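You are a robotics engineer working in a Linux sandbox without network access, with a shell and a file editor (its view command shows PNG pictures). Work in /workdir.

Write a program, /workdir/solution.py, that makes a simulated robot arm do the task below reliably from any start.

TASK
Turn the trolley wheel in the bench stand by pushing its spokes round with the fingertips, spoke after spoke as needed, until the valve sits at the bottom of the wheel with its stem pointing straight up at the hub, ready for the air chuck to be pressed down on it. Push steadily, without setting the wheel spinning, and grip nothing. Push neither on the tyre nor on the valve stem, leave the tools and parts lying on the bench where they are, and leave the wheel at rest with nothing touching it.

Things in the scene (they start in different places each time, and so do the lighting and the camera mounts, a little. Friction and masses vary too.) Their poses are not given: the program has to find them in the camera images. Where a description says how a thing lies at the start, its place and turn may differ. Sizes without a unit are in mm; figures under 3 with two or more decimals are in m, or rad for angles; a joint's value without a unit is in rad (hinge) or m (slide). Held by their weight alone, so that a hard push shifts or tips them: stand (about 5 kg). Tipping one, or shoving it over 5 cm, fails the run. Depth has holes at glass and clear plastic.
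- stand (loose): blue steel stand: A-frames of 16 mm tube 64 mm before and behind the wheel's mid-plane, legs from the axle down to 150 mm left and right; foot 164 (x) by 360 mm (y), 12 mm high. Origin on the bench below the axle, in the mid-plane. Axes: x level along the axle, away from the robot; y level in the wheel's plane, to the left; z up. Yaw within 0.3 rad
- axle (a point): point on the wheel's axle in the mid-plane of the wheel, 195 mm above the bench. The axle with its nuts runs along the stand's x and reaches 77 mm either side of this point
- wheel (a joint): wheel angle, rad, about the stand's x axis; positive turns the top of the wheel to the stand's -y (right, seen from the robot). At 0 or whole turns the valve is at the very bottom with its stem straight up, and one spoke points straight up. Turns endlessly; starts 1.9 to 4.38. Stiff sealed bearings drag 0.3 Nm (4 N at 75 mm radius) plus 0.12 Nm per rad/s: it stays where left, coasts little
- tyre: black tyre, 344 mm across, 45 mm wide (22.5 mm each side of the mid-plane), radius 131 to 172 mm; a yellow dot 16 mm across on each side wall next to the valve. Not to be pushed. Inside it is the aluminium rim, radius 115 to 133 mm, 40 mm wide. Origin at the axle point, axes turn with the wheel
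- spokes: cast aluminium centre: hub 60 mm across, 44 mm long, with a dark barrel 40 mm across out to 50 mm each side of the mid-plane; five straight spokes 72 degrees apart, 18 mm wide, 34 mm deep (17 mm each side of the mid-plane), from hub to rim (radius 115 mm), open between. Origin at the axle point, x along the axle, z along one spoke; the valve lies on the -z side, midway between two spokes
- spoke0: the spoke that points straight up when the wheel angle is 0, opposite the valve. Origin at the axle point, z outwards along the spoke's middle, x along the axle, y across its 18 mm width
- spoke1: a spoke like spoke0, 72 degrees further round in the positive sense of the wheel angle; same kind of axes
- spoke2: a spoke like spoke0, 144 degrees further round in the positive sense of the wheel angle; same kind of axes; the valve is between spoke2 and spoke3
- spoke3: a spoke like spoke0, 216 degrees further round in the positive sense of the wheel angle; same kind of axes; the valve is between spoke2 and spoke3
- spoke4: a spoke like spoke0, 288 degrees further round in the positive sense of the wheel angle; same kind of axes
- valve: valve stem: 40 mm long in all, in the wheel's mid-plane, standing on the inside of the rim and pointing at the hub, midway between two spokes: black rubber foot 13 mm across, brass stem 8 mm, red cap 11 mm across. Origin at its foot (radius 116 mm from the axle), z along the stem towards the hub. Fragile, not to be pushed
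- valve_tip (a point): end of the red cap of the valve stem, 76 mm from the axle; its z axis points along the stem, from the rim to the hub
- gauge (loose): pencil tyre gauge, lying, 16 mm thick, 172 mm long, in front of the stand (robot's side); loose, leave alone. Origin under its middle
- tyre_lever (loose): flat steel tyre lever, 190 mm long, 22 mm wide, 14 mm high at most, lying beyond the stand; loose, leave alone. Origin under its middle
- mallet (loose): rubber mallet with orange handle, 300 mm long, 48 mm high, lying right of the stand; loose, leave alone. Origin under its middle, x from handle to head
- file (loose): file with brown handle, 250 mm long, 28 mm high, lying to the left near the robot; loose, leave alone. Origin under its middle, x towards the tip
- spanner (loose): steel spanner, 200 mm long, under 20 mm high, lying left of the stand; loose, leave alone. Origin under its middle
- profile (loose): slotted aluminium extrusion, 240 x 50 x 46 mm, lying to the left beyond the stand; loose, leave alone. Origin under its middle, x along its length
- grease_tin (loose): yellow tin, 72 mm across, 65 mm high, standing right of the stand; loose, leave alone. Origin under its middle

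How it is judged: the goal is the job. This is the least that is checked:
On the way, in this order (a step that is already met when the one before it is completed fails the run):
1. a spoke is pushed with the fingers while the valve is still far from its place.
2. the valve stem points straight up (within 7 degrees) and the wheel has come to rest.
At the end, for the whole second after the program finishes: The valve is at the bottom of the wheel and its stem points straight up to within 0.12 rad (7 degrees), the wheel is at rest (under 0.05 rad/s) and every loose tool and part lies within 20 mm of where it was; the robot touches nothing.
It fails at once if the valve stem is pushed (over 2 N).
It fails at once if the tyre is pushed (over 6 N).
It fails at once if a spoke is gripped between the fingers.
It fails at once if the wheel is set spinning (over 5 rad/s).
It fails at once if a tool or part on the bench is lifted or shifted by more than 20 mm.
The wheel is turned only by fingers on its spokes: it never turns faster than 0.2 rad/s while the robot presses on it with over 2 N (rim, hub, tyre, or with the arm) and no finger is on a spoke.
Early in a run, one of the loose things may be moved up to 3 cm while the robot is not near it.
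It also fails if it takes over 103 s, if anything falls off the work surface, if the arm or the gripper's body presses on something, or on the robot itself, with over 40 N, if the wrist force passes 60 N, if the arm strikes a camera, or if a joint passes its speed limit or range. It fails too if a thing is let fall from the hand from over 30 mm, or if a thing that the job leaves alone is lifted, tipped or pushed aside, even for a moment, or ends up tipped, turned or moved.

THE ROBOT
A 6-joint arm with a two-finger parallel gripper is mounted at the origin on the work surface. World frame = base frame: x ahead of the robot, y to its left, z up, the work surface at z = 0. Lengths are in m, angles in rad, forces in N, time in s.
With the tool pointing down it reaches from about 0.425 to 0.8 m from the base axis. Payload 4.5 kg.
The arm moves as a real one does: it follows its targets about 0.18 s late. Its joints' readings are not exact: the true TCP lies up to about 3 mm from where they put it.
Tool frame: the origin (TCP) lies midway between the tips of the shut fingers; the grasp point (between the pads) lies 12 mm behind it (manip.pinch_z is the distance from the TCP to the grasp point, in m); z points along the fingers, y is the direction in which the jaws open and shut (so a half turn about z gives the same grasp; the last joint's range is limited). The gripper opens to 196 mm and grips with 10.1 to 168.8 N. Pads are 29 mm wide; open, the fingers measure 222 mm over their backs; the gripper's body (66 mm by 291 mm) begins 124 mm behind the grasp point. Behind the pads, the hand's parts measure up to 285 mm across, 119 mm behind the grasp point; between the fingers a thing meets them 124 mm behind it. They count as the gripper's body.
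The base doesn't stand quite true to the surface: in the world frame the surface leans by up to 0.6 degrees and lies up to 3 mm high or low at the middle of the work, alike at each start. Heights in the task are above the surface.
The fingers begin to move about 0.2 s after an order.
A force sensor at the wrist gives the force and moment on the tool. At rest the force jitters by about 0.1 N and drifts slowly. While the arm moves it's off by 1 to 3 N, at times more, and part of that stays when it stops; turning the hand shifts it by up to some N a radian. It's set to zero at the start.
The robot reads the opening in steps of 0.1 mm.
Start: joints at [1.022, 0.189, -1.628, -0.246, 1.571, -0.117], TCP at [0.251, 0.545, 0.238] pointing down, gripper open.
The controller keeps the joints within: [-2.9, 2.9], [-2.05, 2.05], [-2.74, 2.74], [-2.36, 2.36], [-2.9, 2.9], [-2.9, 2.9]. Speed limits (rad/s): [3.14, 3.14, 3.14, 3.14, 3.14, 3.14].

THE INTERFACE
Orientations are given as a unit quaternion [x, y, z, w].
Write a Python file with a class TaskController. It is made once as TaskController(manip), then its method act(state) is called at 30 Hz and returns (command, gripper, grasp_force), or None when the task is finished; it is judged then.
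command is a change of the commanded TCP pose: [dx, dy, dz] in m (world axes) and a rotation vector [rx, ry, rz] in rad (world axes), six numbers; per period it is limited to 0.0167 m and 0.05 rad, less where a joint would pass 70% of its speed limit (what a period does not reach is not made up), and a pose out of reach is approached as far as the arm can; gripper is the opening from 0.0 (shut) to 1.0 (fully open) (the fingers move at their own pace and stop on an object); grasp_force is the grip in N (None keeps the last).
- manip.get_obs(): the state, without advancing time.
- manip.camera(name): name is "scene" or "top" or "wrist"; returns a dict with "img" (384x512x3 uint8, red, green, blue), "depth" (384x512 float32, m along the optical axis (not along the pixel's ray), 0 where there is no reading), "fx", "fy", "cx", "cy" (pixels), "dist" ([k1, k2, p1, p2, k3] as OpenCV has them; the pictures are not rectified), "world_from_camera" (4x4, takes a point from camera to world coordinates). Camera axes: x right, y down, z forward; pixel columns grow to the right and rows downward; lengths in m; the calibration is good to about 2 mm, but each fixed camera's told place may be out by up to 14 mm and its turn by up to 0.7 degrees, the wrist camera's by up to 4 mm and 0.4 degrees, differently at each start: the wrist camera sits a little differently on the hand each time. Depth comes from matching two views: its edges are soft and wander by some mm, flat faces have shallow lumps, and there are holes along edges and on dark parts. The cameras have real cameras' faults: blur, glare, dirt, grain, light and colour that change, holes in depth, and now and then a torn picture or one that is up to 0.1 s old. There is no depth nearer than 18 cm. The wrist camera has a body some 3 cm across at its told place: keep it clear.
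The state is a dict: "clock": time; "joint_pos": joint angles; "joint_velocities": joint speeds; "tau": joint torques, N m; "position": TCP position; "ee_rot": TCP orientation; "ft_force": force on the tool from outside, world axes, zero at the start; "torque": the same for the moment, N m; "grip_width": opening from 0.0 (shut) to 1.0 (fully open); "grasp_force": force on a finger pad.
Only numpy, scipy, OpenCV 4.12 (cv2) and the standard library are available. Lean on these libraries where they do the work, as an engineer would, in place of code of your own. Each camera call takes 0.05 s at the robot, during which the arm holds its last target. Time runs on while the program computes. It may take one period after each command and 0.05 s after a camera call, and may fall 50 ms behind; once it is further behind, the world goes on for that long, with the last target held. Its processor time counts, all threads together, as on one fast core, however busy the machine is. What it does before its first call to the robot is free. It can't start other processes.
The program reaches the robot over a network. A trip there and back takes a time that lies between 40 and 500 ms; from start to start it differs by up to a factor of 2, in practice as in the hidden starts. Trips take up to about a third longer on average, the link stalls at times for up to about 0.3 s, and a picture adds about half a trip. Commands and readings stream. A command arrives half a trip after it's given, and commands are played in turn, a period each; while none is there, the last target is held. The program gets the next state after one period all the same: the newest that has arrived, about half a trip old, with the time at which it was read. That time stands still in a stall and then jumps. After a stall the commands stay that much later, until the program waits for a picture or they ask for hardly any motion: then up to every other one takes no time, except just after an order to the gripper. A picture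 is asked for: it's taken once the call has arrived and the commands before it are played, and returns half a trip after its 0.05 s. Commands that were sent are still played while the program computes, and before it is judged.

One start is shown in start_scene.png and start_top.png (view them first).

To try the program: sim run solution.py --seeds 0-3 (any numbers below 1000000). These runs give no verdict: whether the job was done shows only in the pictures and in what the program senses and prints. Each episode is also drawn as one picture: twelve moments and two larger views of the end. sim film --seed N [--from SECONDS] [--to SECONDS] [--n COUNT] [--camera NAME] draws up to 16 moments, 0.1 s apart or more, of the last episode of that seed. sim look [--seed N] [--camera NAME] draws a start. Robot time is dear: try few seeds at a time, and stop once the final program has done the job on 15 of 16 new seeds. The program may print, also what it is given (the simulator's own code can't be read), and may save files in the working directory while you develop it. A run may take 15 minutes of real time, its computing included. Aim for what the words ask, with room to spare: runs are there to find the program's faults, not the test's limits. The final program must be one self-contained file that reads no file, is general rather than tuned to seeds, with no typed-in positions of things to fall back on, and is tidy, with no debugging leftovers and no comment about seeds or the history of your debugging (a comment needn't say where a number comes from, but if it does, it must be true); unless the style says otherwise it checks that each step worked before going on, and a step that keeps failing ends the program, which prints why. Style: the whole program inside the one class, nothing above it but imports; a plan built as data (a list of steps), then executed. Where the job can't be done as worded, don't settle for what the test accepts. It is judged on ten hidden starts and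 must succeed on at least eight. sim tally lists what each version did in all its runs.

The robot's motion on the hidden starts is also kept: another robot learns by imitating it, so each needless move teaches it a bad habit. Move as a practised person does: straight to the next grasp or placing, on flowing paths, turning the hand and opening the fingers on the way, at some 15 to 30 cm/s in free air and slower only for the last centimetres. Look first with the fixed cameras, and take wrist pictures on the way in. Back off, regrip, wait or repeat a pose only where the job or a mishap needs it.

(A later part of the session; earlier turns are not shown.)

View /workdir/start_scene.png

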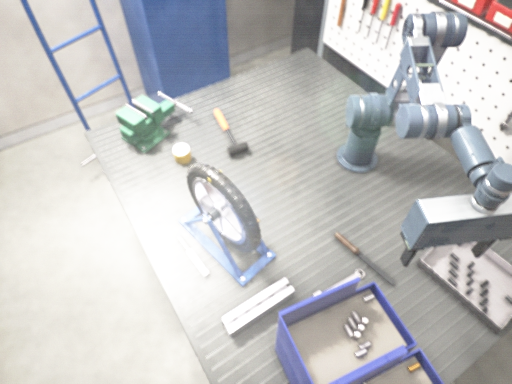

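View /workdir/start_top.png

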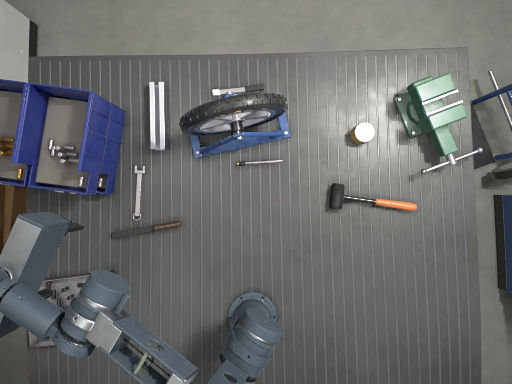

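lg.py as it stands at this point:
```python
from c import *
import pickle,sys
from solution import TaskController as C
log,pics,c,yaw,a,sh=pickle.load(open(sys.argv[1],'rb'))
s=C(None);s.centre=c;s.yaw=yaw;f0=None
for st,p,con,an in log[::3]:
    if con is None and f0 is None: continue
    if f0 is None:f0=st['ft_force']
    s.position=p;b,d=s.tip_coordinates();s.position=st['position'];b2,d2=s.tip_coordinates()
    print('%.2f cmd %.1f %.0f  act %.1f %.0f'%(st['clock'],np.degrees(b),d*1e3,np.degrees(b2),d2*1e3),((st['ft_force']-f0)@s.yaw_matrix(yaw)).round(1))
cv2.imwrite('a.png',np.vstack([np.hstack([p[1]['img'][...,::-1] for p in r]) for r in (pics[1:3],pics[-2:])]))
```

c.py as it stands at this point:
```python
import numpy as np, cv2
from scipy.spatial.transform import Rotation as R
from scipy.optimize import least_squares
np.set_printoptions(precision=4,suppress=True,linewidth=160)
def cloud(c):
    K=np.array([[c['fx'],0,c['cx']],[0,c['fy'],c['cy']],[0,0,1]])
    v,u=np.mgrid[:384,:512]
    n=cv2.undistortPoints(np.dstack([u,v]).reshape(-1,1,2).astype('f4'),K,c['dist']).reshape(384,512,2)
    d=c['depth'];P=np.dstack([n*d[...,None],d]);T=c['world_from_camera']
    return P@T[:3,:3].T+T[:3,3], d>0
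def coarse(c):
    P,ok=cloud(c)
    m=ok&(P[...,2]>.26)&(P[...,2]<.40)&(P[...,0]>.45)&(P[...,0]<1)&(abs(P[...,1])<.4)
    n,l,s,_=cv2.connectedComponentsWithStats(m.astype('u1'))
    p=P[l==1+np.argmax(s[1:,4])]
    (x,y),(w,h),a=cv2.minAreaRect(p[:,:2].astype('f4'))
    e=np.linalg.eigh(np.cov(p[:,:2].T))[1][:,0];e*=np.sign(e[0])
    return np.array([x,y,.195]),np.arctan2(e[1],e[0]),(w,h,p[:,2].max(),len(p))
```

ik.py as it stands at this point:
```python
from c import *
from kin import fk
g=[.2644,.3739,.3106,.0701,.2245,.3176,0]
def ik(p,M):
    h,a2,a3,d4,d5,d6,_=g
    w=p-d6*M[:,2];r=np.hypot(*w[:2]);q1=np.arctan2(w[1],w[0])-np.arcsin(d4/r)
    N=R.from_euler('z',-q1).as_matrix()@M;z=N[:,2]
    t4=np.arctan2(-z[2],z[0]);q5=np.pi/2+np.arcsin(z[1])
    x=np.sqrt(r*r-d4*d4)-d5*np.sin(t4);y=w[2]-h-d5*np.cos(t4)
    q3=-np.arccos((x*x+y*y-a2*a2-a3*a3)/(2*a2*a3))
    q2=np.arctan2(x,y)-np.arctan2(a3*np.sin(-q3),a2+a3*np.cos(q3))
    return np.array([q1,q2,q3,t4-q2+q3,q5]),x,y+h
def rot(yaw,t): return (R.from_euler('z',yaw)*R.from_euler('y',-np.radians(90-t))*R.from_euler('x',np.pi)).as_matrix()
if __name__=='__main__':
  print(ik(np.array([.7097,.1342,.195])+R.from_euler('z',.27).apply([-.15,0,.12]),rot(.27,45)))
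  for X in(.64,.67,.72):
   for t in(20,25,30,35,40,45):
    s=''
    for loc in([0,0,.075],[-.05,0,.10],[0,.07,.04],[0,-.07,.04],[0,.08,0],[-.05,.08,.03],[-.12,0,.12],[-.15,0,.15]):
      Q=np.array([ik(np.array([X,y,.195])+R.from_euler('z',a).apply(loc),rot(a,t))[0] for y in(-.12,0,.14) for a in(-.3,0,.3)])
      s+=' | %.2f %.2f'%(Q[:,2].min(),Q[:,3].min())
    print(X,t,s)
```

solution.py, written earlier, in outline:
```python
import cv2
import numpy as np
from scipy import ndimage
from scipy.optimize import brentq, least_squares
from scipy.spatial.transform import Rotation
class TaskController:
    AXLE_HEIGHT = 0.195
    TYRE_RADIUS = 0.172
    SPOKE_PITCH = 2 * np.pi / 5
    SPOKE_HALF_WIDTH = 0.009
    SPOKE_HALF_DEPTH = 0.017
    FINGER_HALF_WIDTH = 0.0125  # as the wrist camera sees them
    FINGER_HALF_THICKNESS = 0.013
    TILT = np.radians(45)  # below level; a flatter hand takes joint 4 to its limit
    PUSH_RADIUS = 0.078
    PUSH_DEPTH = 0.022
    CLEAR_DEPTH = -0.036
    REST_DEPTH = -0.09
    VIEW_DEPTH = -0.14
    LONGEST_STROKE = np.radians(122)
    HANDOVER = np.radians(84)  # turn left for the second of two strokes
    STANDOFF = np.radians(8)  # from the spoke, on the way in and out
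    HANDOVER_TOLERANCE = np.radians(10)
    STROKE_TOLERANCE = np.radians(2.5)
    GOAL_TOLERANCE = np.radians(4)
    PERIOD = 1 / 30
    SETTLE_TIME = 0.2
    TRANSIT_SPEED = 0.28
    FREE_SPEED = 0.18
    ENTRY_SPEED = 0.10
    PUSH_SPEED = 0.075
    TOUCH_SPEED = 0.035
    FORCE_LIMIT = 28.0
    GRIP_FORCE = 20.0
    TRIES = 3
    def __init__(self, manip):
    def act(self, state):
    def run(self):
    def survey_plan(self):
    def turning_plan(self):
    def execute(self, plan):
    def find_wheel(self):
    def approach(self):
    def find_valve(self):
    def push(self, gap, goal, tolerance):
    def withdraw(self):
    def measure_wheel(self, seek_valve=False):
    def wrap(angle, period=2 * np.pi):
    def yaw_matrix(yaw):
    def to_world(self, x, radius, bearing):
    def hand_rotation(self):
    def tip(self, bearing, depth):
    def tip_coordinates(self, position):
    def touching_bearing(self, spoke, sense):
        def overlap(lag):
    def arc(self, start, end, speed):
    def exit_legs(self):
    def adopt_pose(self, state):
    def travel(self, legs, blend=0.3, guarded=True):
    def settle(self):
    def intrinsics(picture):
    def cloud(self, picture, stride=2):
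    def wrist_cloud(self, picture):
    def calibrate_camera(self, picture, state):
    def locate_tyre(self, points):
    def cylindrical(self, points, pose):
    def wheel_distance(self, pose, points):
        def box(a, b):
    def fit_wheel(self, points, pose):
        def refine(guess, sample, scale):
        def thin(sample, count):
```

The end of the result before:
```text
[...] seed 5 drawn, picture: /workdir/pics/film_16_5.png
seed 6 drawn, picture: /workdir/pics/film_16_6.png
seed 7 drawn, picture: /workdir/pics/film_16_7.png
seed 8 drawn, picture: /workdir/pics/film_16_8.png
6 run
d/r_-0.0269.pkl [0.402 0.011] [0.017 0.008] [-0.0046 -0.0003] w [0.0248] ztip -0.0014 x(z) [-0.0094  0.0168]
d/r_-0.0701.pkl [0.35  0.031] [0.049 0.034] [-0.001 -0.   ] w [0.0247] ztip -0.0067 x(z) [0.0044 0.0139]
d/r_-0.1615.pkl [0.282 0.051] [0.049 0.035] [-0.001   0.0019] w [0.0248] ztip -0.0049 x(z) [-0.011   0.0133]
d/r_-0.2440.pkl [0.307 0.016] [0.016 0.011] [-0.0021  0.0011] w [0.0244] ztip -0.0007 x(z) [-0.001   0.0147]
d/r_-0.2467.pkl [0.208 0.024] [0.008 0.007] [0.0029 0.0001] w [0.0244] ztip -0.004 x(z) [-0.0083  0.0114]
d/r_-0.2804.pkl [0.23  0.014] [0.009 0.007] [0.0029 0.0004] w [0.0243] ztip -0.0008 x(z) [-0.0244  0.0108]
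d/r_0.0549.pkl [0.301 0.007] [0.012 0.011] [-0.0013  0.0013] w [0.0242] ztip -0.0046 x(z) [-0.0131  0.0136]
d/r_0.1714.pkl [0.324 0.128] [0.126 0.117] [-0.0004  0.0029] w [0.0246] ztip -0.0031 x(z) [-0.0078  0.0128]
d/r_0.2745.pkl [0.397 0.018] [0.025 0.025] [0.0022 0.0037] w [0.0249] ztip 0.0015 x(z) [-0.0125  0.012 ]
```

```bash
cd /workdir; python lg.py d/r_-0.0269.pkl | head -42; python lg.py d/r_0.1714.pkl >/dev/null; cat > reach.py <<'E'
from c import *
import pickle,sys
from solution import TaskController as C
from ik import ik
top,log,pics=pickle.load(open('d/q_0.270.pkl','rb'))
for X in(.52,.55,.58,.62,.75):
  Q={0:[],1:[]}
  for y in(-.13,0,.15):
   for yaw in(-.3,0,.3):
    for a in(-180,-121,121,180):
      s=C(None);s.state=log[0];s.adopt_pose(log[0]);s.centre=np.array([X,y,.195]);s.yaw=yaw;s.angle=np.radians(a)
      s.measure_wheel=lambda *a: s.settle()
      class M:
        def get_obs(_): return {'position':s.position}
      s.manip=M();n=0
      for k,g in enumerate((s.approach(),s.execute(s.turning_plan()))):
        for _ in g:
          n+=1
          if n%5==0:Q[k].append(ik(s.position,s.rotation.as_matrix())[0])
  print(X,[np.min(Q[k],0)[1:4] for k in Q],np.isnan(Q[0]).any())
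E
python reach.py
```

View /workdir/a.png

View /workdir/pics/film_16_6.png

```text
0.52 [array([-1.0649, -2.6523, -1.1241]), array([-0.9613, -3.0029, -2.8469])] False
0.55 [array([-0.9446, -2.6374, -1.2325]), array([-0.8002, -2.8922, -2.6378])] False
0.58 [array([-0.8297, -2.6123, -1.3165]), array([-0.65  , -2.7936, -2.4963])] False
0.62 [array([-0.7107, -2.5544, -1.3979]), array([-0.4675, -2.6689, -2.3482])] False
0.75 [array([-0.4186, -2.3562, -1.4822]), array([ 0.0146, -2.2617, -1.9954])] False
Traceback (most recent call last):
  File "/workdir/lg.py", line 9, in <module>
    s.position=p;b,d=s.tip_coordinates();s.position=st['position'];b2,d2=s.tip_coordinates()
                     ~~~~~~~~~~~~~~~~~^^
TypeError: TaskController.tip_coordinates() missing 1 required positional argument: 'position'
Traceback (most recent call last):
  File "/workdir/lg.py", line 9, in <module>
    s.position=p;b,d=s.tip_coordinates();s.position=st['position'];b2,d2=s.tip_coordinates()
                     ~~~~~~~~~~~~~~~~~^^
TypeError: TaskController.tip_coordinates() missing 1 required positional argument: 'position'
```

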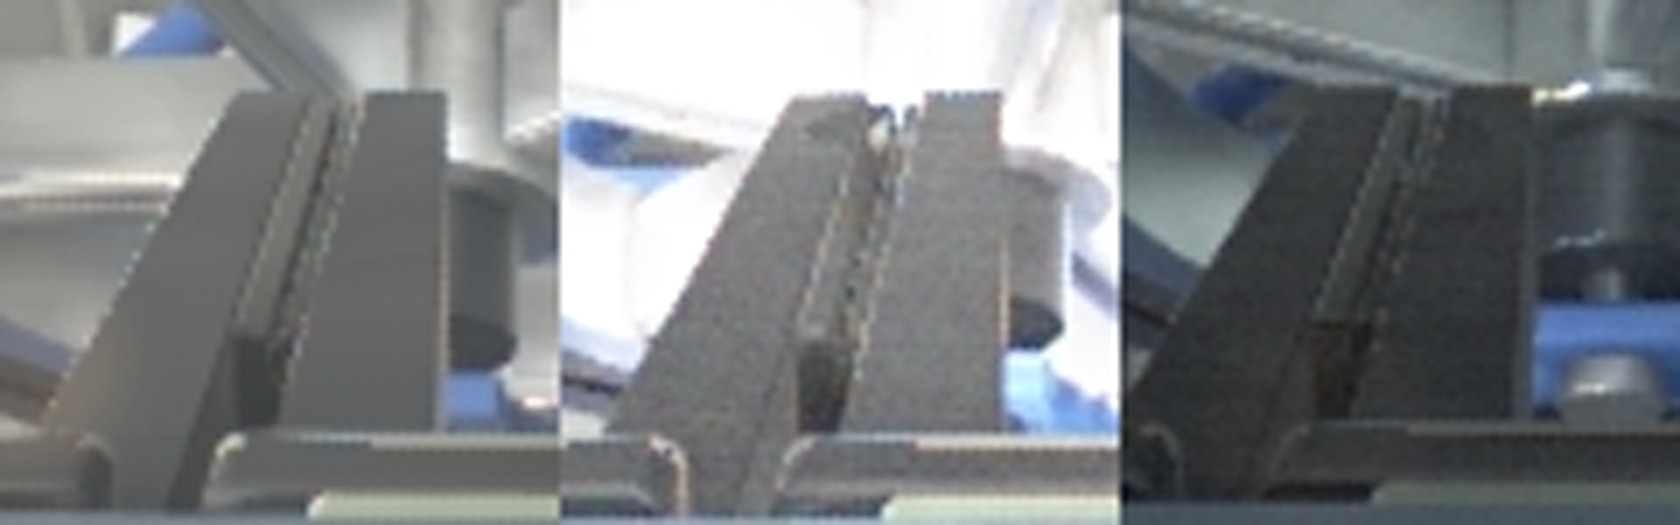

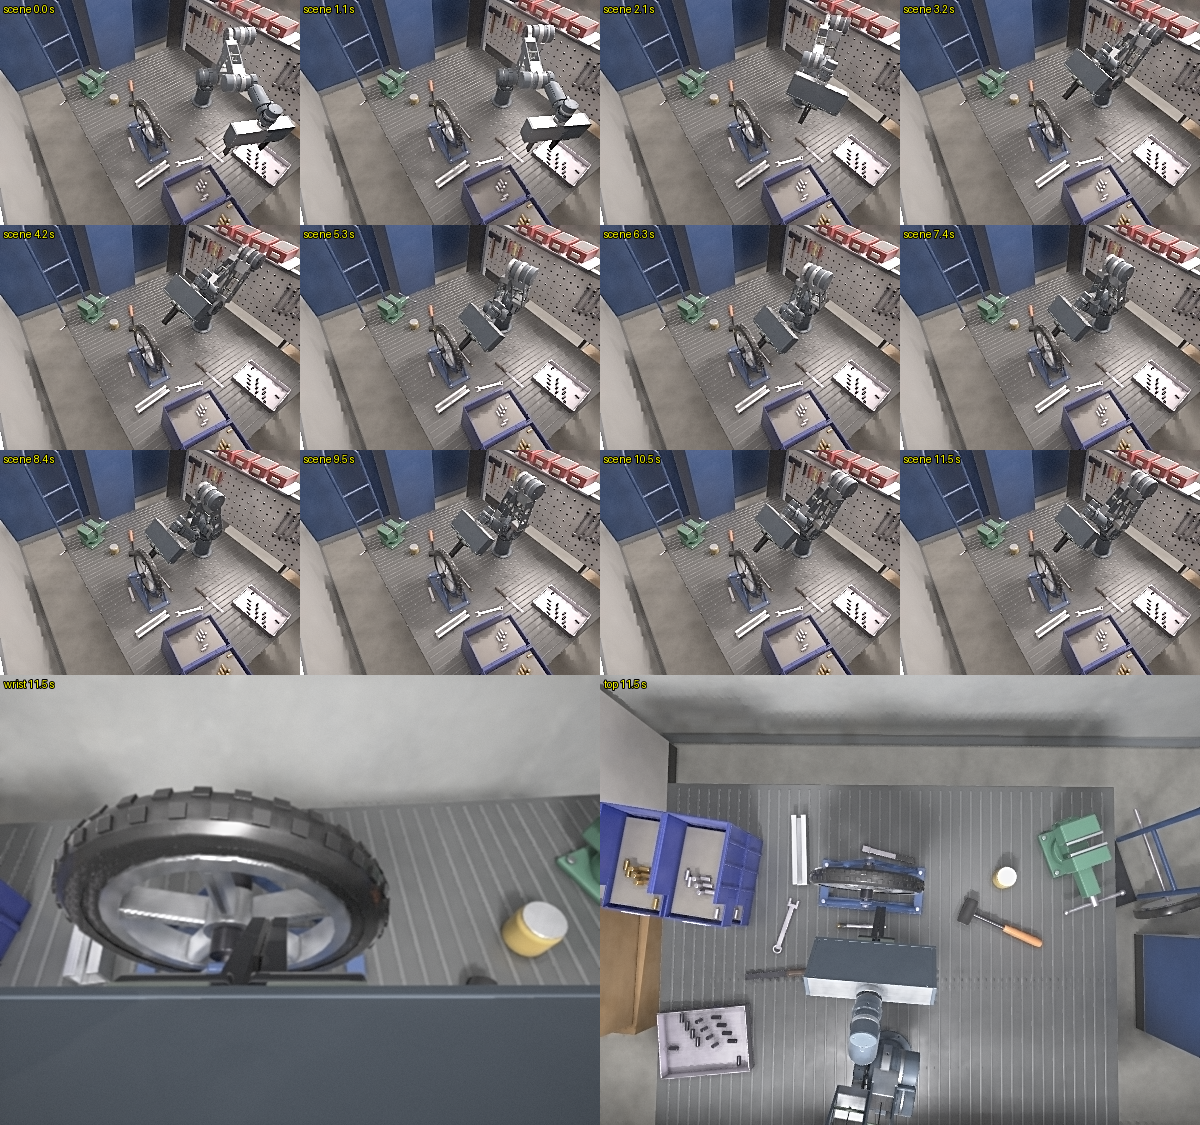

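```bash
cd /workdir; sed -i 's/s.position=p;b,d=s.tip_coordinates();s.position=st\[.position.\];b2,d2=s.tip_coordinates()/b,d=s.tip_coordinates(p);b2,d2=s.tip_coordinates(st["position"])/' lg.py;  python lg.py d/r_-0.0269.pkl | head -42; python lg.py d/r_0.1714.pkl >/dev/null
(cat solution.py; cat <<'E'
Base=TaskController
class TaskController(Base):
    def act(s,st):
        print('POSE',s.locate_tyre(s.cloud(s.manip.camera('top'))))
E
) > probe3.py; sim run probe3.py --seeds 100-129 | grep POSE | sort
```

View /workdir/a.png

```text
3.81 cmd -2.6 -134  act -2.3 -135 [0. 0. 0.]
3.90 cmd -4.5 -124  act -2.3 -135 [-0.  -0.1 -0.3]
4.01 cmd -7.6 -108  act -2.3 -135 [ 0.1 -0.2  0.1]
4.11 cmd -11.0 -92  act -2.4 -134 [-1.1 -0.4  1.1]
4.20 cmd -14.4 -76  act -3.4 -128 [-1.2 -0.6  1.9]
4.31 cmd -17.9 -59  act -5.6 -115 [-1.1 -0.3  2. ]
4.41 cmd -21.1 -44  act -8.6 -101 [0.6 0.4 0.9]
4.51 cmd -22.7 -31  act -11.8 -85 [-0.9  0.5  0.2]
4.60 cmd -22.9 -20  act -14.9 -71 [ 0.8  0.5 -0.1]
4.71 cmd -22.9 -10  act -18.4 -53 [ 0.2  0.8 -0.4]
4.81 cmd -22.9 -0  act -20.9 -39 [-0.6  0.5 -1.5]
4.91 cmd -22.9 10  act -22.1 -28 [-0.1  1.2 -1.4]
5.01 cmd -22.6 18  act -22.5 -17 [-0.3  0.2 -0.6]
5.11 cmd -21.0 22  act -22.6 -7 [0.5 1.  0.1]
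5.21 cmd -18.5 22  act -22.7 3 [ 0.5 -0.5  0.7]
5.31 cmd -16.0 22  act -22.6 12 [ 1.3 -0.7 -0.9]
5.41 cmd -13.4 22  act -21.8 18 [ 1.1  0.5 -1. ]
5.50 cmd -10.1 22  act -20.1 21 [ 0.4  0.3 -0.3]
5.61 cmd -5.2 22  act -17.5 22 [ 0.2  0.  -0.1]
5.71 cmd 0.3 22  act -15.1 22 [0.2 0.1 0.4]
5.81 cmd 5.9 22  act -13.6 23 [-2.6  9.5 -2.3]
5.91 cmd 11.5 22  act -10.7 22 [-0.7 10.2 -3.8]
6.01 cmd 17.1 22  act -5.6 22 [ 0.6  8.4 -4.8]
6.11 cmd 22.5 22  act -0.3 23 [ 0.9  9.5 -4.5]
6.21 cmd 26.5 22  act 5.1 23 [ 0.2  9.2 -1.9]
6.31 cmd 28.7 22  act 10.5 23 [-0.4  9.6 -1.6]
6.41 cmd 29.3 22  act 16.0 23 [0.6 7.8 0. ]
6.51 cmd 29.3 22  act 20.9 23 [1.1 5.5 0.2]
6.61 cmd 29.3 22  act 24.4 23 [0.4 5.1 0.2]
6.99 cmd 29.2 22  act 27.3 23 [0.4 5.5 1.2]
7.09 cmd 28.1 19  act 27.3 23 [0.3 5.4 1.3]
7.19 cmd 26.1 10  act 27.3 23 [0.5 5.4 1.4]
7.29 cmd 25.4 -5  act 27.3 23 [1.9 4.9 0.6]
7.39 cmd 25.0 -22  act 27.8 21 [ 1.7 -0.9 -0.9]
7.49 cmd 20.8 -34  act 27.5 14 [ 2.2  0.  -1. ]
7.59 cmd 9.2 -36  act 26.4 3 [ 1.2 -0.8 -0.7]
7.69 cmd -6.1 -36  act 25.4 -11 [-0.7 -1.   0.3]
7.79 cmd -21.8 -36  act 22.6 -24 [-0.8 -1.7  2.4]
7.89 cmd -35.1 -36  act 15.4 -31 [ 0.2 -1.2  1.7]
7.99 cmd -41.6 -31  act 3.4 -34 [ 0.5 -0.5  0.1]
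8.09 cmd -42.6 -22  act -11.4 -36 [ 0.9 -0.9  0.9]
8.19 cmd -42.6 -12  act -25.9 -36 [ 0.4  0.9 -0.2]
    POSE [ 0.50928557 -0.00964924  0.195       0.12881396]
    POSE [ 0.51749308 -0.08372378  0.195       0.05939369]
    POSE [ 0.54102607 -0.05832669  0.195      -0.17813539]
    POSE [ 0.54237766  0.05607501  0.195      -0.09278752]
    POSE [ 0.54640636  0.10180888  0.195      -0.04807587]
    POSE [ 0.55509103 -0.04673338  0.195       0.00732462]
    POSE [ 0.56287518  0.18122551  0.195      -0.27574892]
    POSE [ 0.57324952 -0.17405912  0.195       0.08397962]
    POSE [ 0.57680889  0.1049381   0.195      -0.28072296]
    POSE [ 0.59378119  0.04650276  0.195      -0.08645466]
    POSE [ 0.59750394 -0.10019607  0.195      -0.19879118]
    POSE [ 0.61341097 -0.0036919   0.195      -0.22170396]
    POSE [ 0.64260994 -0.01583786  0.195      -0.17579983]
    POSE [ 0.64756964 -0.12881952  0.195       0.04837755]
    POSE [ 0.66076833 -0.05290546  0.195      -0.11995862]
    POSE [ 0.66519647  0.03236569  0.195      -0.00271561]
    POSE [ 0.67046254 -0.11272701  0.195       0.07701723]
    POSE [ 0.67243896 -0.09377661  0.195       0.13493043]
    POSE [ 0.67737498 -0.01562734  0.195      -0.21282113]
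    POSE [ 0.68913021 -0.03608094  0.195       0.24042009]
    POSE [ 0.69752039 -0.02018375  0.195      -0.10500667]
    POSE [ 0.70206201  0.04102363  0.195      -0.16477171]
    POSE [ 0.70459595 -0.03995732  0.195      -0.0275274 ]
    POSE [0.5222582  0.04635289 0.195      0.24915184]
    POSE [0.55705231 0.03426897 0.195      0.19683671]
    POSE [0.617201   0.08298938 0.195      0.22117315]
    POSE [0.61919505 0.02613317 0.195      0.04710567]
    POSE [0.63501391 0.09003293 0.195      0.27028745]
    POSE [0.66356726 0.04956377 0.195      0.29134346]
    POSE [0.70936686 0.12671533 0.195      0.1551511 ]
```

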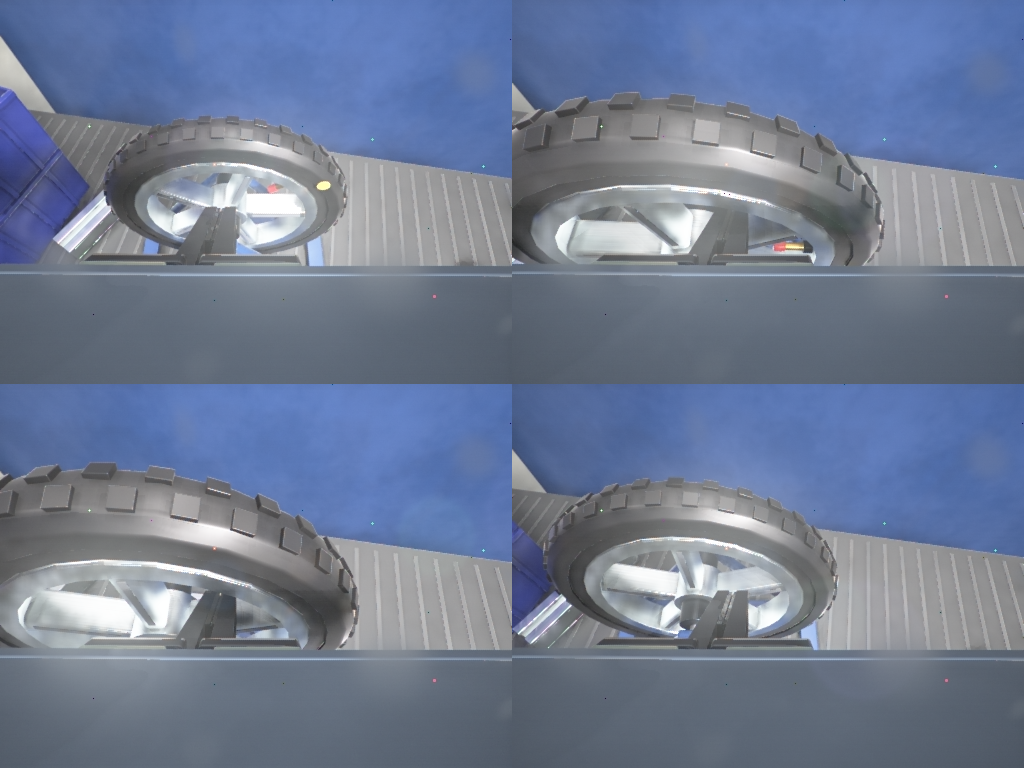

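```bash
cd /workdir; cat > opt.py <<'E'
from c import *
import pickle,glob
for f in sorted(glob.glob('d/p_*'))[:2]:
    P,ok=cloud(pickle.load(open(f,'rb'))['scene']);P=P[ok]
    for z in(.1,.3,.45,.6):
        m=(P[:,0]<-.2)&(abs(P[:,1]-.1)<.5)&(abs(P[:,2]-z)<.07);print(z,m.sum(),np.percentile(P[m,0],[50,90,99]) if m.any() else '')
h,a2,a3,d4,d5,d6=.2644,.3739,.3106,.0701,.2245,.3176
def ik(p,M):
    w=p-d6*M[:,2];r=np.hypot(w[:,0],w[:,1]);q1=np.arctan2(w[:,1],w[:,0])-np.arcsin(d4/r)
    z=R.from_euler('z',-q1).apply(M[:,2])
    t4=np.arctan2(-z[:,2],z[:,0]);q5=np.pi/2+np.arcsin(z[:,1])
    x=np.sqrt(r*r-d4*d4)-d5*np.sin(t4);y=w[:,2]-h-d5*np.cos(t4)
    q3=-np.arccos((x*x+y*y-a2*a2-a3*a3)/(2*a2*a3))
    q2=np.arctan2(x,y)-np.arctan2(a3*np.sin(-q3),a2+a3*np.cos(q3))
    return np.c_[q1,q2,q3,t4-q2+q3,q5]
def ev(X,Y,yaw,t,g,bs):
    t,g=np.radians([t,g]);Z=R.from_euler('z',yaw);M=(Z*R.from_euler('x',g)*R.from_euler('xyz',[np.pi,t-np.pi/2,0])).as_matrix()
    bd=np.array([(b,d) for b in np.radians(bs) for d in(.022,-.036)]+[(g,-.14)])
    p=np.array([X,Y,.195])+Z.apply(np.c_[-.017+0*bd[:,0],-.078*np.sin(bd[:,0]),.078*np.cos(bd[:,0])])+bd[:,1:]*M[:,2]
    return ik(p,M)
if __name__=='__main__':
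  for X in(.50,.55,.60):
   for t in(45,50,55):
    for g in(-60,-45,-30,0,30,45,60):
      s=''
      for Y,yaw in((0,0),(0,.3),(0,-.3),(.15,-.3),(-.15,.3),(-.1,-.2),(.1,.2)):
        q=ev(X,Y,yaw,t,g,[-60,-30,0,30,60]);s+='| %.2f %.2f %.2f '%tuple(q.min(0)[1:4])
      print(X,t,'%3d'%g,s)
E
python opt.py
```

```text
0.1 1253 [-0.4288 -0.4193 -0.4043]
0.3 3413 [-0.428  -0.4188 -0.4049]
0.45 2477 [-0.427  -0.4162 -0.4005]
0.6 1336 [-0.401  -0.3861 -0.3769]
0.1 1366 [-0.4045 -0.3952 -0.381 ]
0.3 3327 [-0.4058 -0.396  -0.3771]
0.45 1774 [-0.405  -0.3765 -0.3596]
0.6 513 [-0.384  -0.3771 -0.3707]
0.5 45 -60 | -0.27 -2.77 -3.26 | nan nan nan | -0.06 -2.76 -2.55 | 0.03 -2.38 -0.70 | -3.52 -3.03 -4.10 | -0.24 -2.73 -3.20 | -0.24 -2.73 -3.21 
0.5 45 -45 | -0.46 -2.88 -3.19 | -0.06 -3.09 -3.66 | -0.17 -2.80 -2.51 | -0.09 -2.52 -1.19 | nan nan nan | -0.41 -2.84 -3.10 | -0.41 -2.84 -3.11 
0.5 45 -30 | -0.65 -2.97 -3.01 | nan nan nan | -0.42 -2.85 -2.53 | -0.17 -2.62 -1.58 | nan nan nan | -0.59 -2.93 -2.91 | -0.59 -2.93 -2.92 
0.5 45   0 | -1.11 -2.93 -2.61 | -1.05 -2.96 -2.56 | -0.86 -2.99 -2.74 | -0.57 -2.83 -2.33 | -0.68 -2.83 -1.71 | -1.04 -2.90 -2.55 | -1.04 -2.90 -2.56 
0.5 45  30 | -0.86 -3.03 -2.82 | -0.59 -2.83 -1.51 | nan nan nan | nan nan nan | -0.35 -2.46 -0.55 | -0.85 -3.00 -2.74 | -0.84 -3.00 -2.73 
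0.5 45  45 | -0.61 -3.04 -2.95 | -0.49 -2.72 -0.98 | nan nan nan | nan nan nan | -0.15 -2.24 -0.10 | -0.53 -3.03 -2.86 | -0.53 -3.02 -2.85 
0.5 45  60 | -0.55 -2.96 -3.04 | -0.28 -2.54 -0.40 | nan nan nan | -1.19 -3.02 -4.83 | 0.04 -2.00 0.33 | -0.49 -3.00 -2.97 | -0.49 -2.98 -2.95 
0.5 50 -60 | -0.20 -2.78 -3.01 | -0.33 -2.88 -3.54 | -0.09 -2.67 -2.04 | 0.07 -2.22 -0.38 | nan nan nan | -0.18 -2.74 -2.96 | -0.19 -2.74 -2.97 
0.5 50 -45 | -0.44 -2.86 -2.86 | -0.60 -2.95 -3.35 | -0.16 -2.71 -2.07 | -0.08 -2.41 -0.87 | nan nan nan | -0.40 -2.83 -2.80 | -0.40 -2.83 -2.81 
0.5 50 -30 | -0.63 -2.89 -2.65 | -0.90 -2.98 -2.83 | -0.37 -2.76 -2.11 | -0.18 -2.54 -1.26 | nan nan nan | -0.59 -2.86 -2.59 | -0.59 -2.86 -2.60 
0.5 50   0 | -0.99 -2.82 -2.19 | -0.94 -2.87 -2.04 | -0.83 -2.86 -2.24 | -0.56 -2.76 -1.97 | -0.64 -2.75 -1.46 | -0.94 -2.79 -2.17 | -0.94 -2.79 -2.17 
0.5 50  30 | -0.75 -2.88 -2.27 | -0.55 -2.71 -1.15 | -1.18 -2.96 -2.70 | nan nan nan | -0.31 -2.37 -0.44 | -0.73 -2.85 -2.25 | -0.73 -2.85 -2.24 
0.5 50  45 | -0.56 -2.90 -2.31 | -0.42 -2.59 -0.69 | nan nan nan | nan nan nan | -0.10 -2.15 -0.02 | -0.51 -2.87 -2.31 | -0.51 -2.86 -2.28 
0.5 50  60 | -0.51 -2.92 -2.32 | -0.20 -2.40 -0.17 | nan nan nan | nan nan nan | 0.09 -1.90 0.39 | -0.46 -2.87 -2.37 | -0.45 -2.87 -2.32 
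0.5 55 -60 | -0.12 -2.76 -2.77 | -0.46 -2.84 -3.32 | -0.10 -2.60 -1.47 | 0.11 -2.08 -0.14 | nan nan nan | -0.11 -2.73 -2.73 | -0.11 -2.73 -2.74 
0.5 55 -45 | -0.38 -2.81 -2.55 | -0.66 -2.89 -2.97 | -0.19 -2.64 -1.63 | -0.05 -2.29 -0.62 | -0.57 -3.08 -3.78 | -0.35 -2.77 -2.50 | -0.35 -2.78 -2.51 
0.5 55 -30 | -0.58 -2.79 -2.28 | -0.84 -2.86 -2.48 | -0.31 -2.69 -1.72 | -0.18 -2.44 -1.00 | -1.02 -2.98 -2.70 | -0.55 -2.77 -2.25 | -0.55 -2.77 -2.25 
0.5 55   0 | -0.88 -2.73 -1.82 | -0.84 -2.78 -1.66 | -0.77 -2.78 -1.82 | -0.54 -2.69 -1.66 | -0.59 -2.66 -1.26 | -0.84 -2.70 -1.81 | -0.84 -2.70 -1.81 
0.5 55  30 | -0.64 -2.79 -1.77 | -0.50 -2.60 -0.90 | -1.02 -2.86 -2.34 | -1.11 -2.96 -2.58 | -0.26 -2.28 -0.35 | -0.63 -2.77 -1.79 | -0.62 -2.76 -1.78 
0.5 55  45 | -0.53 -2.81 -1.69 | -0.35 -2.46 -0.48 | -0.80 -3.00 -2.78 | nan nan nan | -0.06 -2.05 0.06 | -0.48 -2.78 -1.74 | -0.48 -2.78 -1.72 
0.5 55  60 | -0.42 -2.80 -1.48 | -0.14 -2.26 -0.01 | nan nan nan | nan nan nan | 0.14 -1.80 0.46 | -0.39 -2.79 -1.59 | -0.39 -2.78 -1.55 
0.55 45 -60 | -0.05 -2.59 -3.01 | 1.01 -2.97 -3.39 | 0.15 -2.61 -2.41 | 0.13 -2.33 -0.99 | 1.05 -2.98 -4.57 | -0.01 -2.56 -2.93 | 0.02 -2.57 -3.00 
0.55 45 -45 | -0.19 -2.71 -2.85 | 0.36 -3.02 -3.17 | -0.07 -2.65 -2.34 | 0.05 -2.42 -1.36 | nan nan nan | -0.15 -2.68 -2.78 | -0.13 -2.68 -2.83 
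0.55 45 -30 | -0.38 -2.79 -2.69 | -0.51 -2.88 -2.84 | -0.26 -2.71 -2.33 | -0.01 -2.50 -1.65 | -0.78 -2.95 -3.00 | -0.34 -2.75 -2.63 | -0.34 -2.76 -2.66 
0.55 45   0 | -0.79 -2.79 -2.39 | -0.81 -2.84 -2.33 | -0.61 -2.83 -2.45 | -0.40 -2.71 -2.21 | -0.56 -2.70 -1.85 | -0.72 -2.77 -2.35 | -0.74 -2.76 -2.37 
0.55 45  30 | -0.73 -2.86 -2.52 | -0.35 -2.71 -1.72 | -1.04 -2.96 -2.71 | -0.60 -2.95 -3.00 | -0.21 -2.43 -0.83 | -0.72 -2.83 -2.51 | -0.68 -2.83 -2.46 
0.55 45  45 | -0.49 -2.89 -2.63 | -0.28 -2.65 -1.35 | -1.05 -3.01 -3.14 | -0.95 -3.06 -3.66 | -0.06 -2.23 -0.35 | -0.50 -2.86 -2.64 | -0.44 -2.85 -2.55 
0.55 45  60 | -0.21 -2.90 -2.77 | -0.16 -2.54 -0.86 | -0.75 -3.04 -3.39 | -1.69 -2.83 -3.79 | 0.11 -1.98 0.15 | -0.20 -2.86 -2.79 | -0.17 -2.85 -2.68 
0.55 50 -60 | -0.08 -2.60 -2.80 | 0.43 -2.91 -3.23 | 0.07 -2.52 -2.01 | 0.16 -2.18 -0.59 | 0.99 -3.03 -4.30 | -0.04 -2.57 -2.74 | -0.06 -2.57 -2.80 
0.55 50 -45 | -0.25 -2.70 -2.62 | -0.17 -2.85 -2.93 | -0.02 -2.57 -1.99 | 0.05 -2.32 -1.03 | nan nan nan | -0.21 -2.66 -2.56 | -0.22 -2.67 -2.61 
0.55 50 -30 | -0.43 -2.73 -2.42 | -0.60 -2.82 -2.56 | -0.24 -2.62 -2.01 | -0.04 -2.43 -1.35 | -0.74 -2.89 -2.68 | -0.38 -2.70 -2.37 | -0.40 -2.71 -2.40 
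0.55 50   0 | -0.74 -2.69 -2.08 | -0.73 -2.73 -1.98 | -0.62 -2.74 -2.11 | -0.42 -2.63 -1.92 | -0.52 -2.63 -1.60 | -0.69 -2.68 -2.06 | -0.70 -2.68 -2.06 
0.55 50  30 | -0.63 -2.76 -2.16 | -0.33 -2.61 -1.36 | -0.93 -2.85 -2.47 | -0.76 -2.91 -2.65 | -0.18 -2.33 -0.66 | -0.62 -2.75 -2.18 | -0.58 -2.73 -2.11 
0.55 50  45 | -0.39 -2.78 -2.24 | -0.24 -2.53 -0.98 | -0.88 -2.88 -2.80 | -1.11 -3.00 -3.31 | -0.01 -2.12 -0.20 | -0.40 -2.77 -2.28 | -0.34 -2.74 -2.16 
0.55 50  60 | -0.26 -2.78 -2.35 | -0.10 -2.38 -0.48 | -0.60 -2.93 -3.18 | -1.33 -2.92 -3.67 | 0.17 -1.86 0.27 | -0.21 -2.79 -2.43 | -0.21 -2.73 -2.25 
0.55 55 -60 | -0.04 -2.59 -2.59 | -0.04 -2.75 -3.04 | 0.05 -2.46 -1.54 | 0.21 -2.03 -0.29 | 0.90 -3.05 -3.80 | -0.00 -2.56 -2.52 | -0.04 -2.56 -2.59 
0.55 55 -45 | -0.24 -2.65 -2.36 | -0.35 -2.74 -2.68 | -0.03 -2.50 -1.62 | 0.06 -2.21 -0.75 | -0.15 -2.95 -2.94 | -0.20 -2.62 -2.29 | -0.23 -2.63 -2.36 
0.55 55 -30 | -0.42 -2.66 -2.14 | -0.60 -2.74 -2.30 | -0.19 -2.54 -1.68 | -0.04 -2.34 -1.09 | -0.70 -2.82 -2.43 | -0.37 -2.62 -2.09 | -0.40 -2.64 -2.13 
0.55 55   0 | -0.67 -2.59 -1.78 | -0.65 -2.64 -1.68 | -0.59 -2.64 -1.80 | -0.40 -2.56 -1.66 | -0.47 -2.56 -1.39 | -0.64 -2.57 -1.77 | -0.64 -2.57 -1.78 
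0.55 55  30 | -0.53 -2.65 -1.80 | -0.30 -2.51 -1.08 | -0.82 -2.73 -2.20 | -0.79 -2.83 -2.34 | -0.14 -2.23 -0.52 | -0.53 -2.64 -1.84 | -0.48 -2.62 -1.76 
0.55 55  45 | -0.30 -2.66 -1.81 | -0.19 -2.40 -0.71 | -0.74 -2.81 -2.53 | -1.03 -2.96 -2.77 | 0.04 -2.01 -0.08 | -0.30 -2.65 -1.88 | -0.25 -2.63 -1.75 
0.55 55  60 | -0.23 -2.67 -1.80 | -0.03 -2.23 -0.23 | -0.46 -2.86 -2.85 | -1.06 -3.00 -3.40 | nan nan nan | -0.20 -2.65 -1.94 | -0.19 -2.63 -1.71 
0.6 45 -60 | 0.23 -2.50 -2.81 | 0.92 -2.77 -3.14 | 0.24 -2.44 -2.29 | 0.24 -2.23 -1.19 | 0.97 -2.85 -3.87 | 0.22 -2.43 -2.73 | 0.33 -2.54 -2.84 
0.6 45 -45 | 0.04 -2.55 -2.64 | 0.37 -2.87 -2.89 | 0.05 -2.50 -2.21 | 0.18 -2.29 -1.45 | 0.65 -3.06 -3.43 | 0.05 -2.52 -2.58 | 0.09 -2.57 -2.65 
0.6 45 -30 | -0.17 -2.62 -2.49 | -0.23 -2.80 -2.61 | -0.11 -2.55 -2.19 | 0.08 -2.36 -1.66 | -0.34 -2.82 -2.66 | -0.14 -2.59 -2.44 | -0.15 -2.60 -2.48 
0.6 45   0 | -0.52 -2.64 -2.24 | -0.56 -2.69 -2.19 | -0.40 -2.68 -2.28 | -0.25 -2.58 -2.10 | -0.40 -2.59 -1.86 | -0.47 -2.62 -2.21 | -0.49 -2.62 -2.23 
0.6 45  30 | -0.52 -2.69 -2.35 | -0.24 -2.57 -1.76 | -0.57 -2.78 -2.51 | -0.27 -2.82 -2.66 | -0.05 -2.35 -1.03 | -0.50 -2.66 -2.36 | -0.46 -2.66 -2.29 
0.6 45  45 | -0.37 -2.70 -2.46 | -0.09 -2.52 -1.52 | -0.61 -2.80 -2.83 | nan nan nan | 0.04 -2.19 -0.57 | -0.38 -2.67 -2.49 | -0.30 -2.66 -2.37 
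0.6 45  60 | -0.13 -2.67 -2.61 | -0.02 -2.47 -1.19 | -0.58 -2.75 -3.10 | nan nan nan | 0.21 -1.96 -0.04 | -0.17 -2.65 -2.65 | -0.07 -2.65 -2.51 
0.6 50 -60 | 0.09 -2.43 -2.63 | 0.62 -2.76 -2.99 | 0.22 -2.39 -1.95 | 0.26 -2.10 -0.76 | 0.89 -2.85 -3.53 | 0.12 -2.40 -2.56 | 0.14 -2.41 -2.65 
0.6 50 -45 | -0.06 -2.53 -2.44 | 0.06 -2.76 -2.69 | 0.08 -2.43 -1.90 | 0.17 -2.21 -1.12 | 0.31 -2.94 -2.89 | -0.03 -2.50 -2.37 | -0.03 -2.51 -2.45 
0.6 50 -30 | -0.24 -2.58 -2.26 | -0.35 -2.67 -2.38 | -0.11 -2.48 -1.91 | 0.09 -2.30 -1.38 | -0.41 -2.72 -2.47 | -0.20 -2.54 -2.21 | -0.23 -2.56 -2.26 
0.6 50   0 | -0.52 -2.56 -1.98 | -0.52 -2.60 -1.92 | -0.43 -2.60 -2.01 | -0.27 -2.51 -1.86 | -0.37 -2.50 -1.64 | -0.48 -2.55 -1.96 | -0.49 -2.54 -1.97 
0.6 50  30 | -0.46 -2.62 -2.07 | -0.17 -2.48 -1.44 | -0.61 -2.71 -2.31 | -0.45 -2.74 -2.44 | -0.04 -2.25 -0.82 | -0.45 -2.60 -2.09 | -0.40 -2.59 -2.00 
0.6 50  45 | -0.29 -2.64 -2.15 | -0.08 -2.42 -1.15 | -0.61 -2.75 -2.58 | -0.26 -2.94 -2.79 | 0.08 -2.06 -0.37 | -0.31 -2.62 -2.21 | -0.23 -2.60 -2.06 
0.6 50  60 | -0.04 -2.65 -2.30 | 0.03 -2.32 -0.74 | -0.50 -2.76 -2.90 | nan nan nan | 0.25 -1.81 0.14 | -0.08 -2.63 -2.39 | 0.01 -2.60 -2.17 
0.6 55 -60 | 0.08 -2.42 -2.43 | 0.30 -2.68 -2.82 | 0.19 -2.31 -1.54 | 0.30 -1.95 -0.42 | 0.81 -2.84 -3.12 | 0.12 -2.39 -2.35 | 0.08 -2.40 -2.46 
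0.6 55 -45 | -0.09 -2.49 -2.21 | -0.11 -2.64 -2.49 | 0.12 -2.35 -1.58 | 0.18 -2.10 -0.83 | 0.02 -2.83 -2.66 | -0.05 -2.46 -2.14 | -0.08 -2.48 -2.24 
0.6 55 -30 | -0.25 -2.51 -2.02 | -0.39 -2.60 -2.16 | -0.07 -2.39 -1.63 | 0.08 -2.22 -1.13 | -0.44 -2.67 -2.27 | -0.21 -2.48 -1.97 | -0.24 -2.49 -2.03 
0.6 55   0 | -0.48 -2.46 -1.73 | -0.47 -2.50 -1.66 | -0.42 -2.51 -1.74 | -0.27 -2.43 -1.63 | -0.33 -2.43 -1.43 | -0.45 -2.45 -1.71 | -0.46 -2.45 -1.72 
0.6 55  30 | -0.39 -2.52 -1.77 | -0.13 -2.39 -1.17 | -0.59 -2.62 -2.08 | -0.52 -2.68 -2.19 | -0.02 -2.14 -0.64 | -0.39 -2.51 -1.81 | -0.33 -2.49 -1.71 
0.6 55  45 | -0.20 -2.54 -1.82 | -0.04 -2.30 -0.85 | -0.55 -2.66 -2.37 | -0.52 -2.79 -2.54 | 0.14 -1.94 -0.21 | -0.23 -2.54 -1.90 | -0.14 -2.49 -1.72 
0.6 55  60 | -0.05 -2.54 -1.89 | 0.08 -2.16 -0.41 | -0.39 -2.69 -2.66 | -0.45 -2.91 -2.89 | nan nan nan | -0.01 -2.56 -2.04 | -0.01 -2.48 -1.74 
/workdir
/opt.py:13: RuntimeWarning: invalid value encountered in arccos
  q3=-np.arccos((x*x+y*y-a2*a2-a3*a3)/(2*a2*a3))
```

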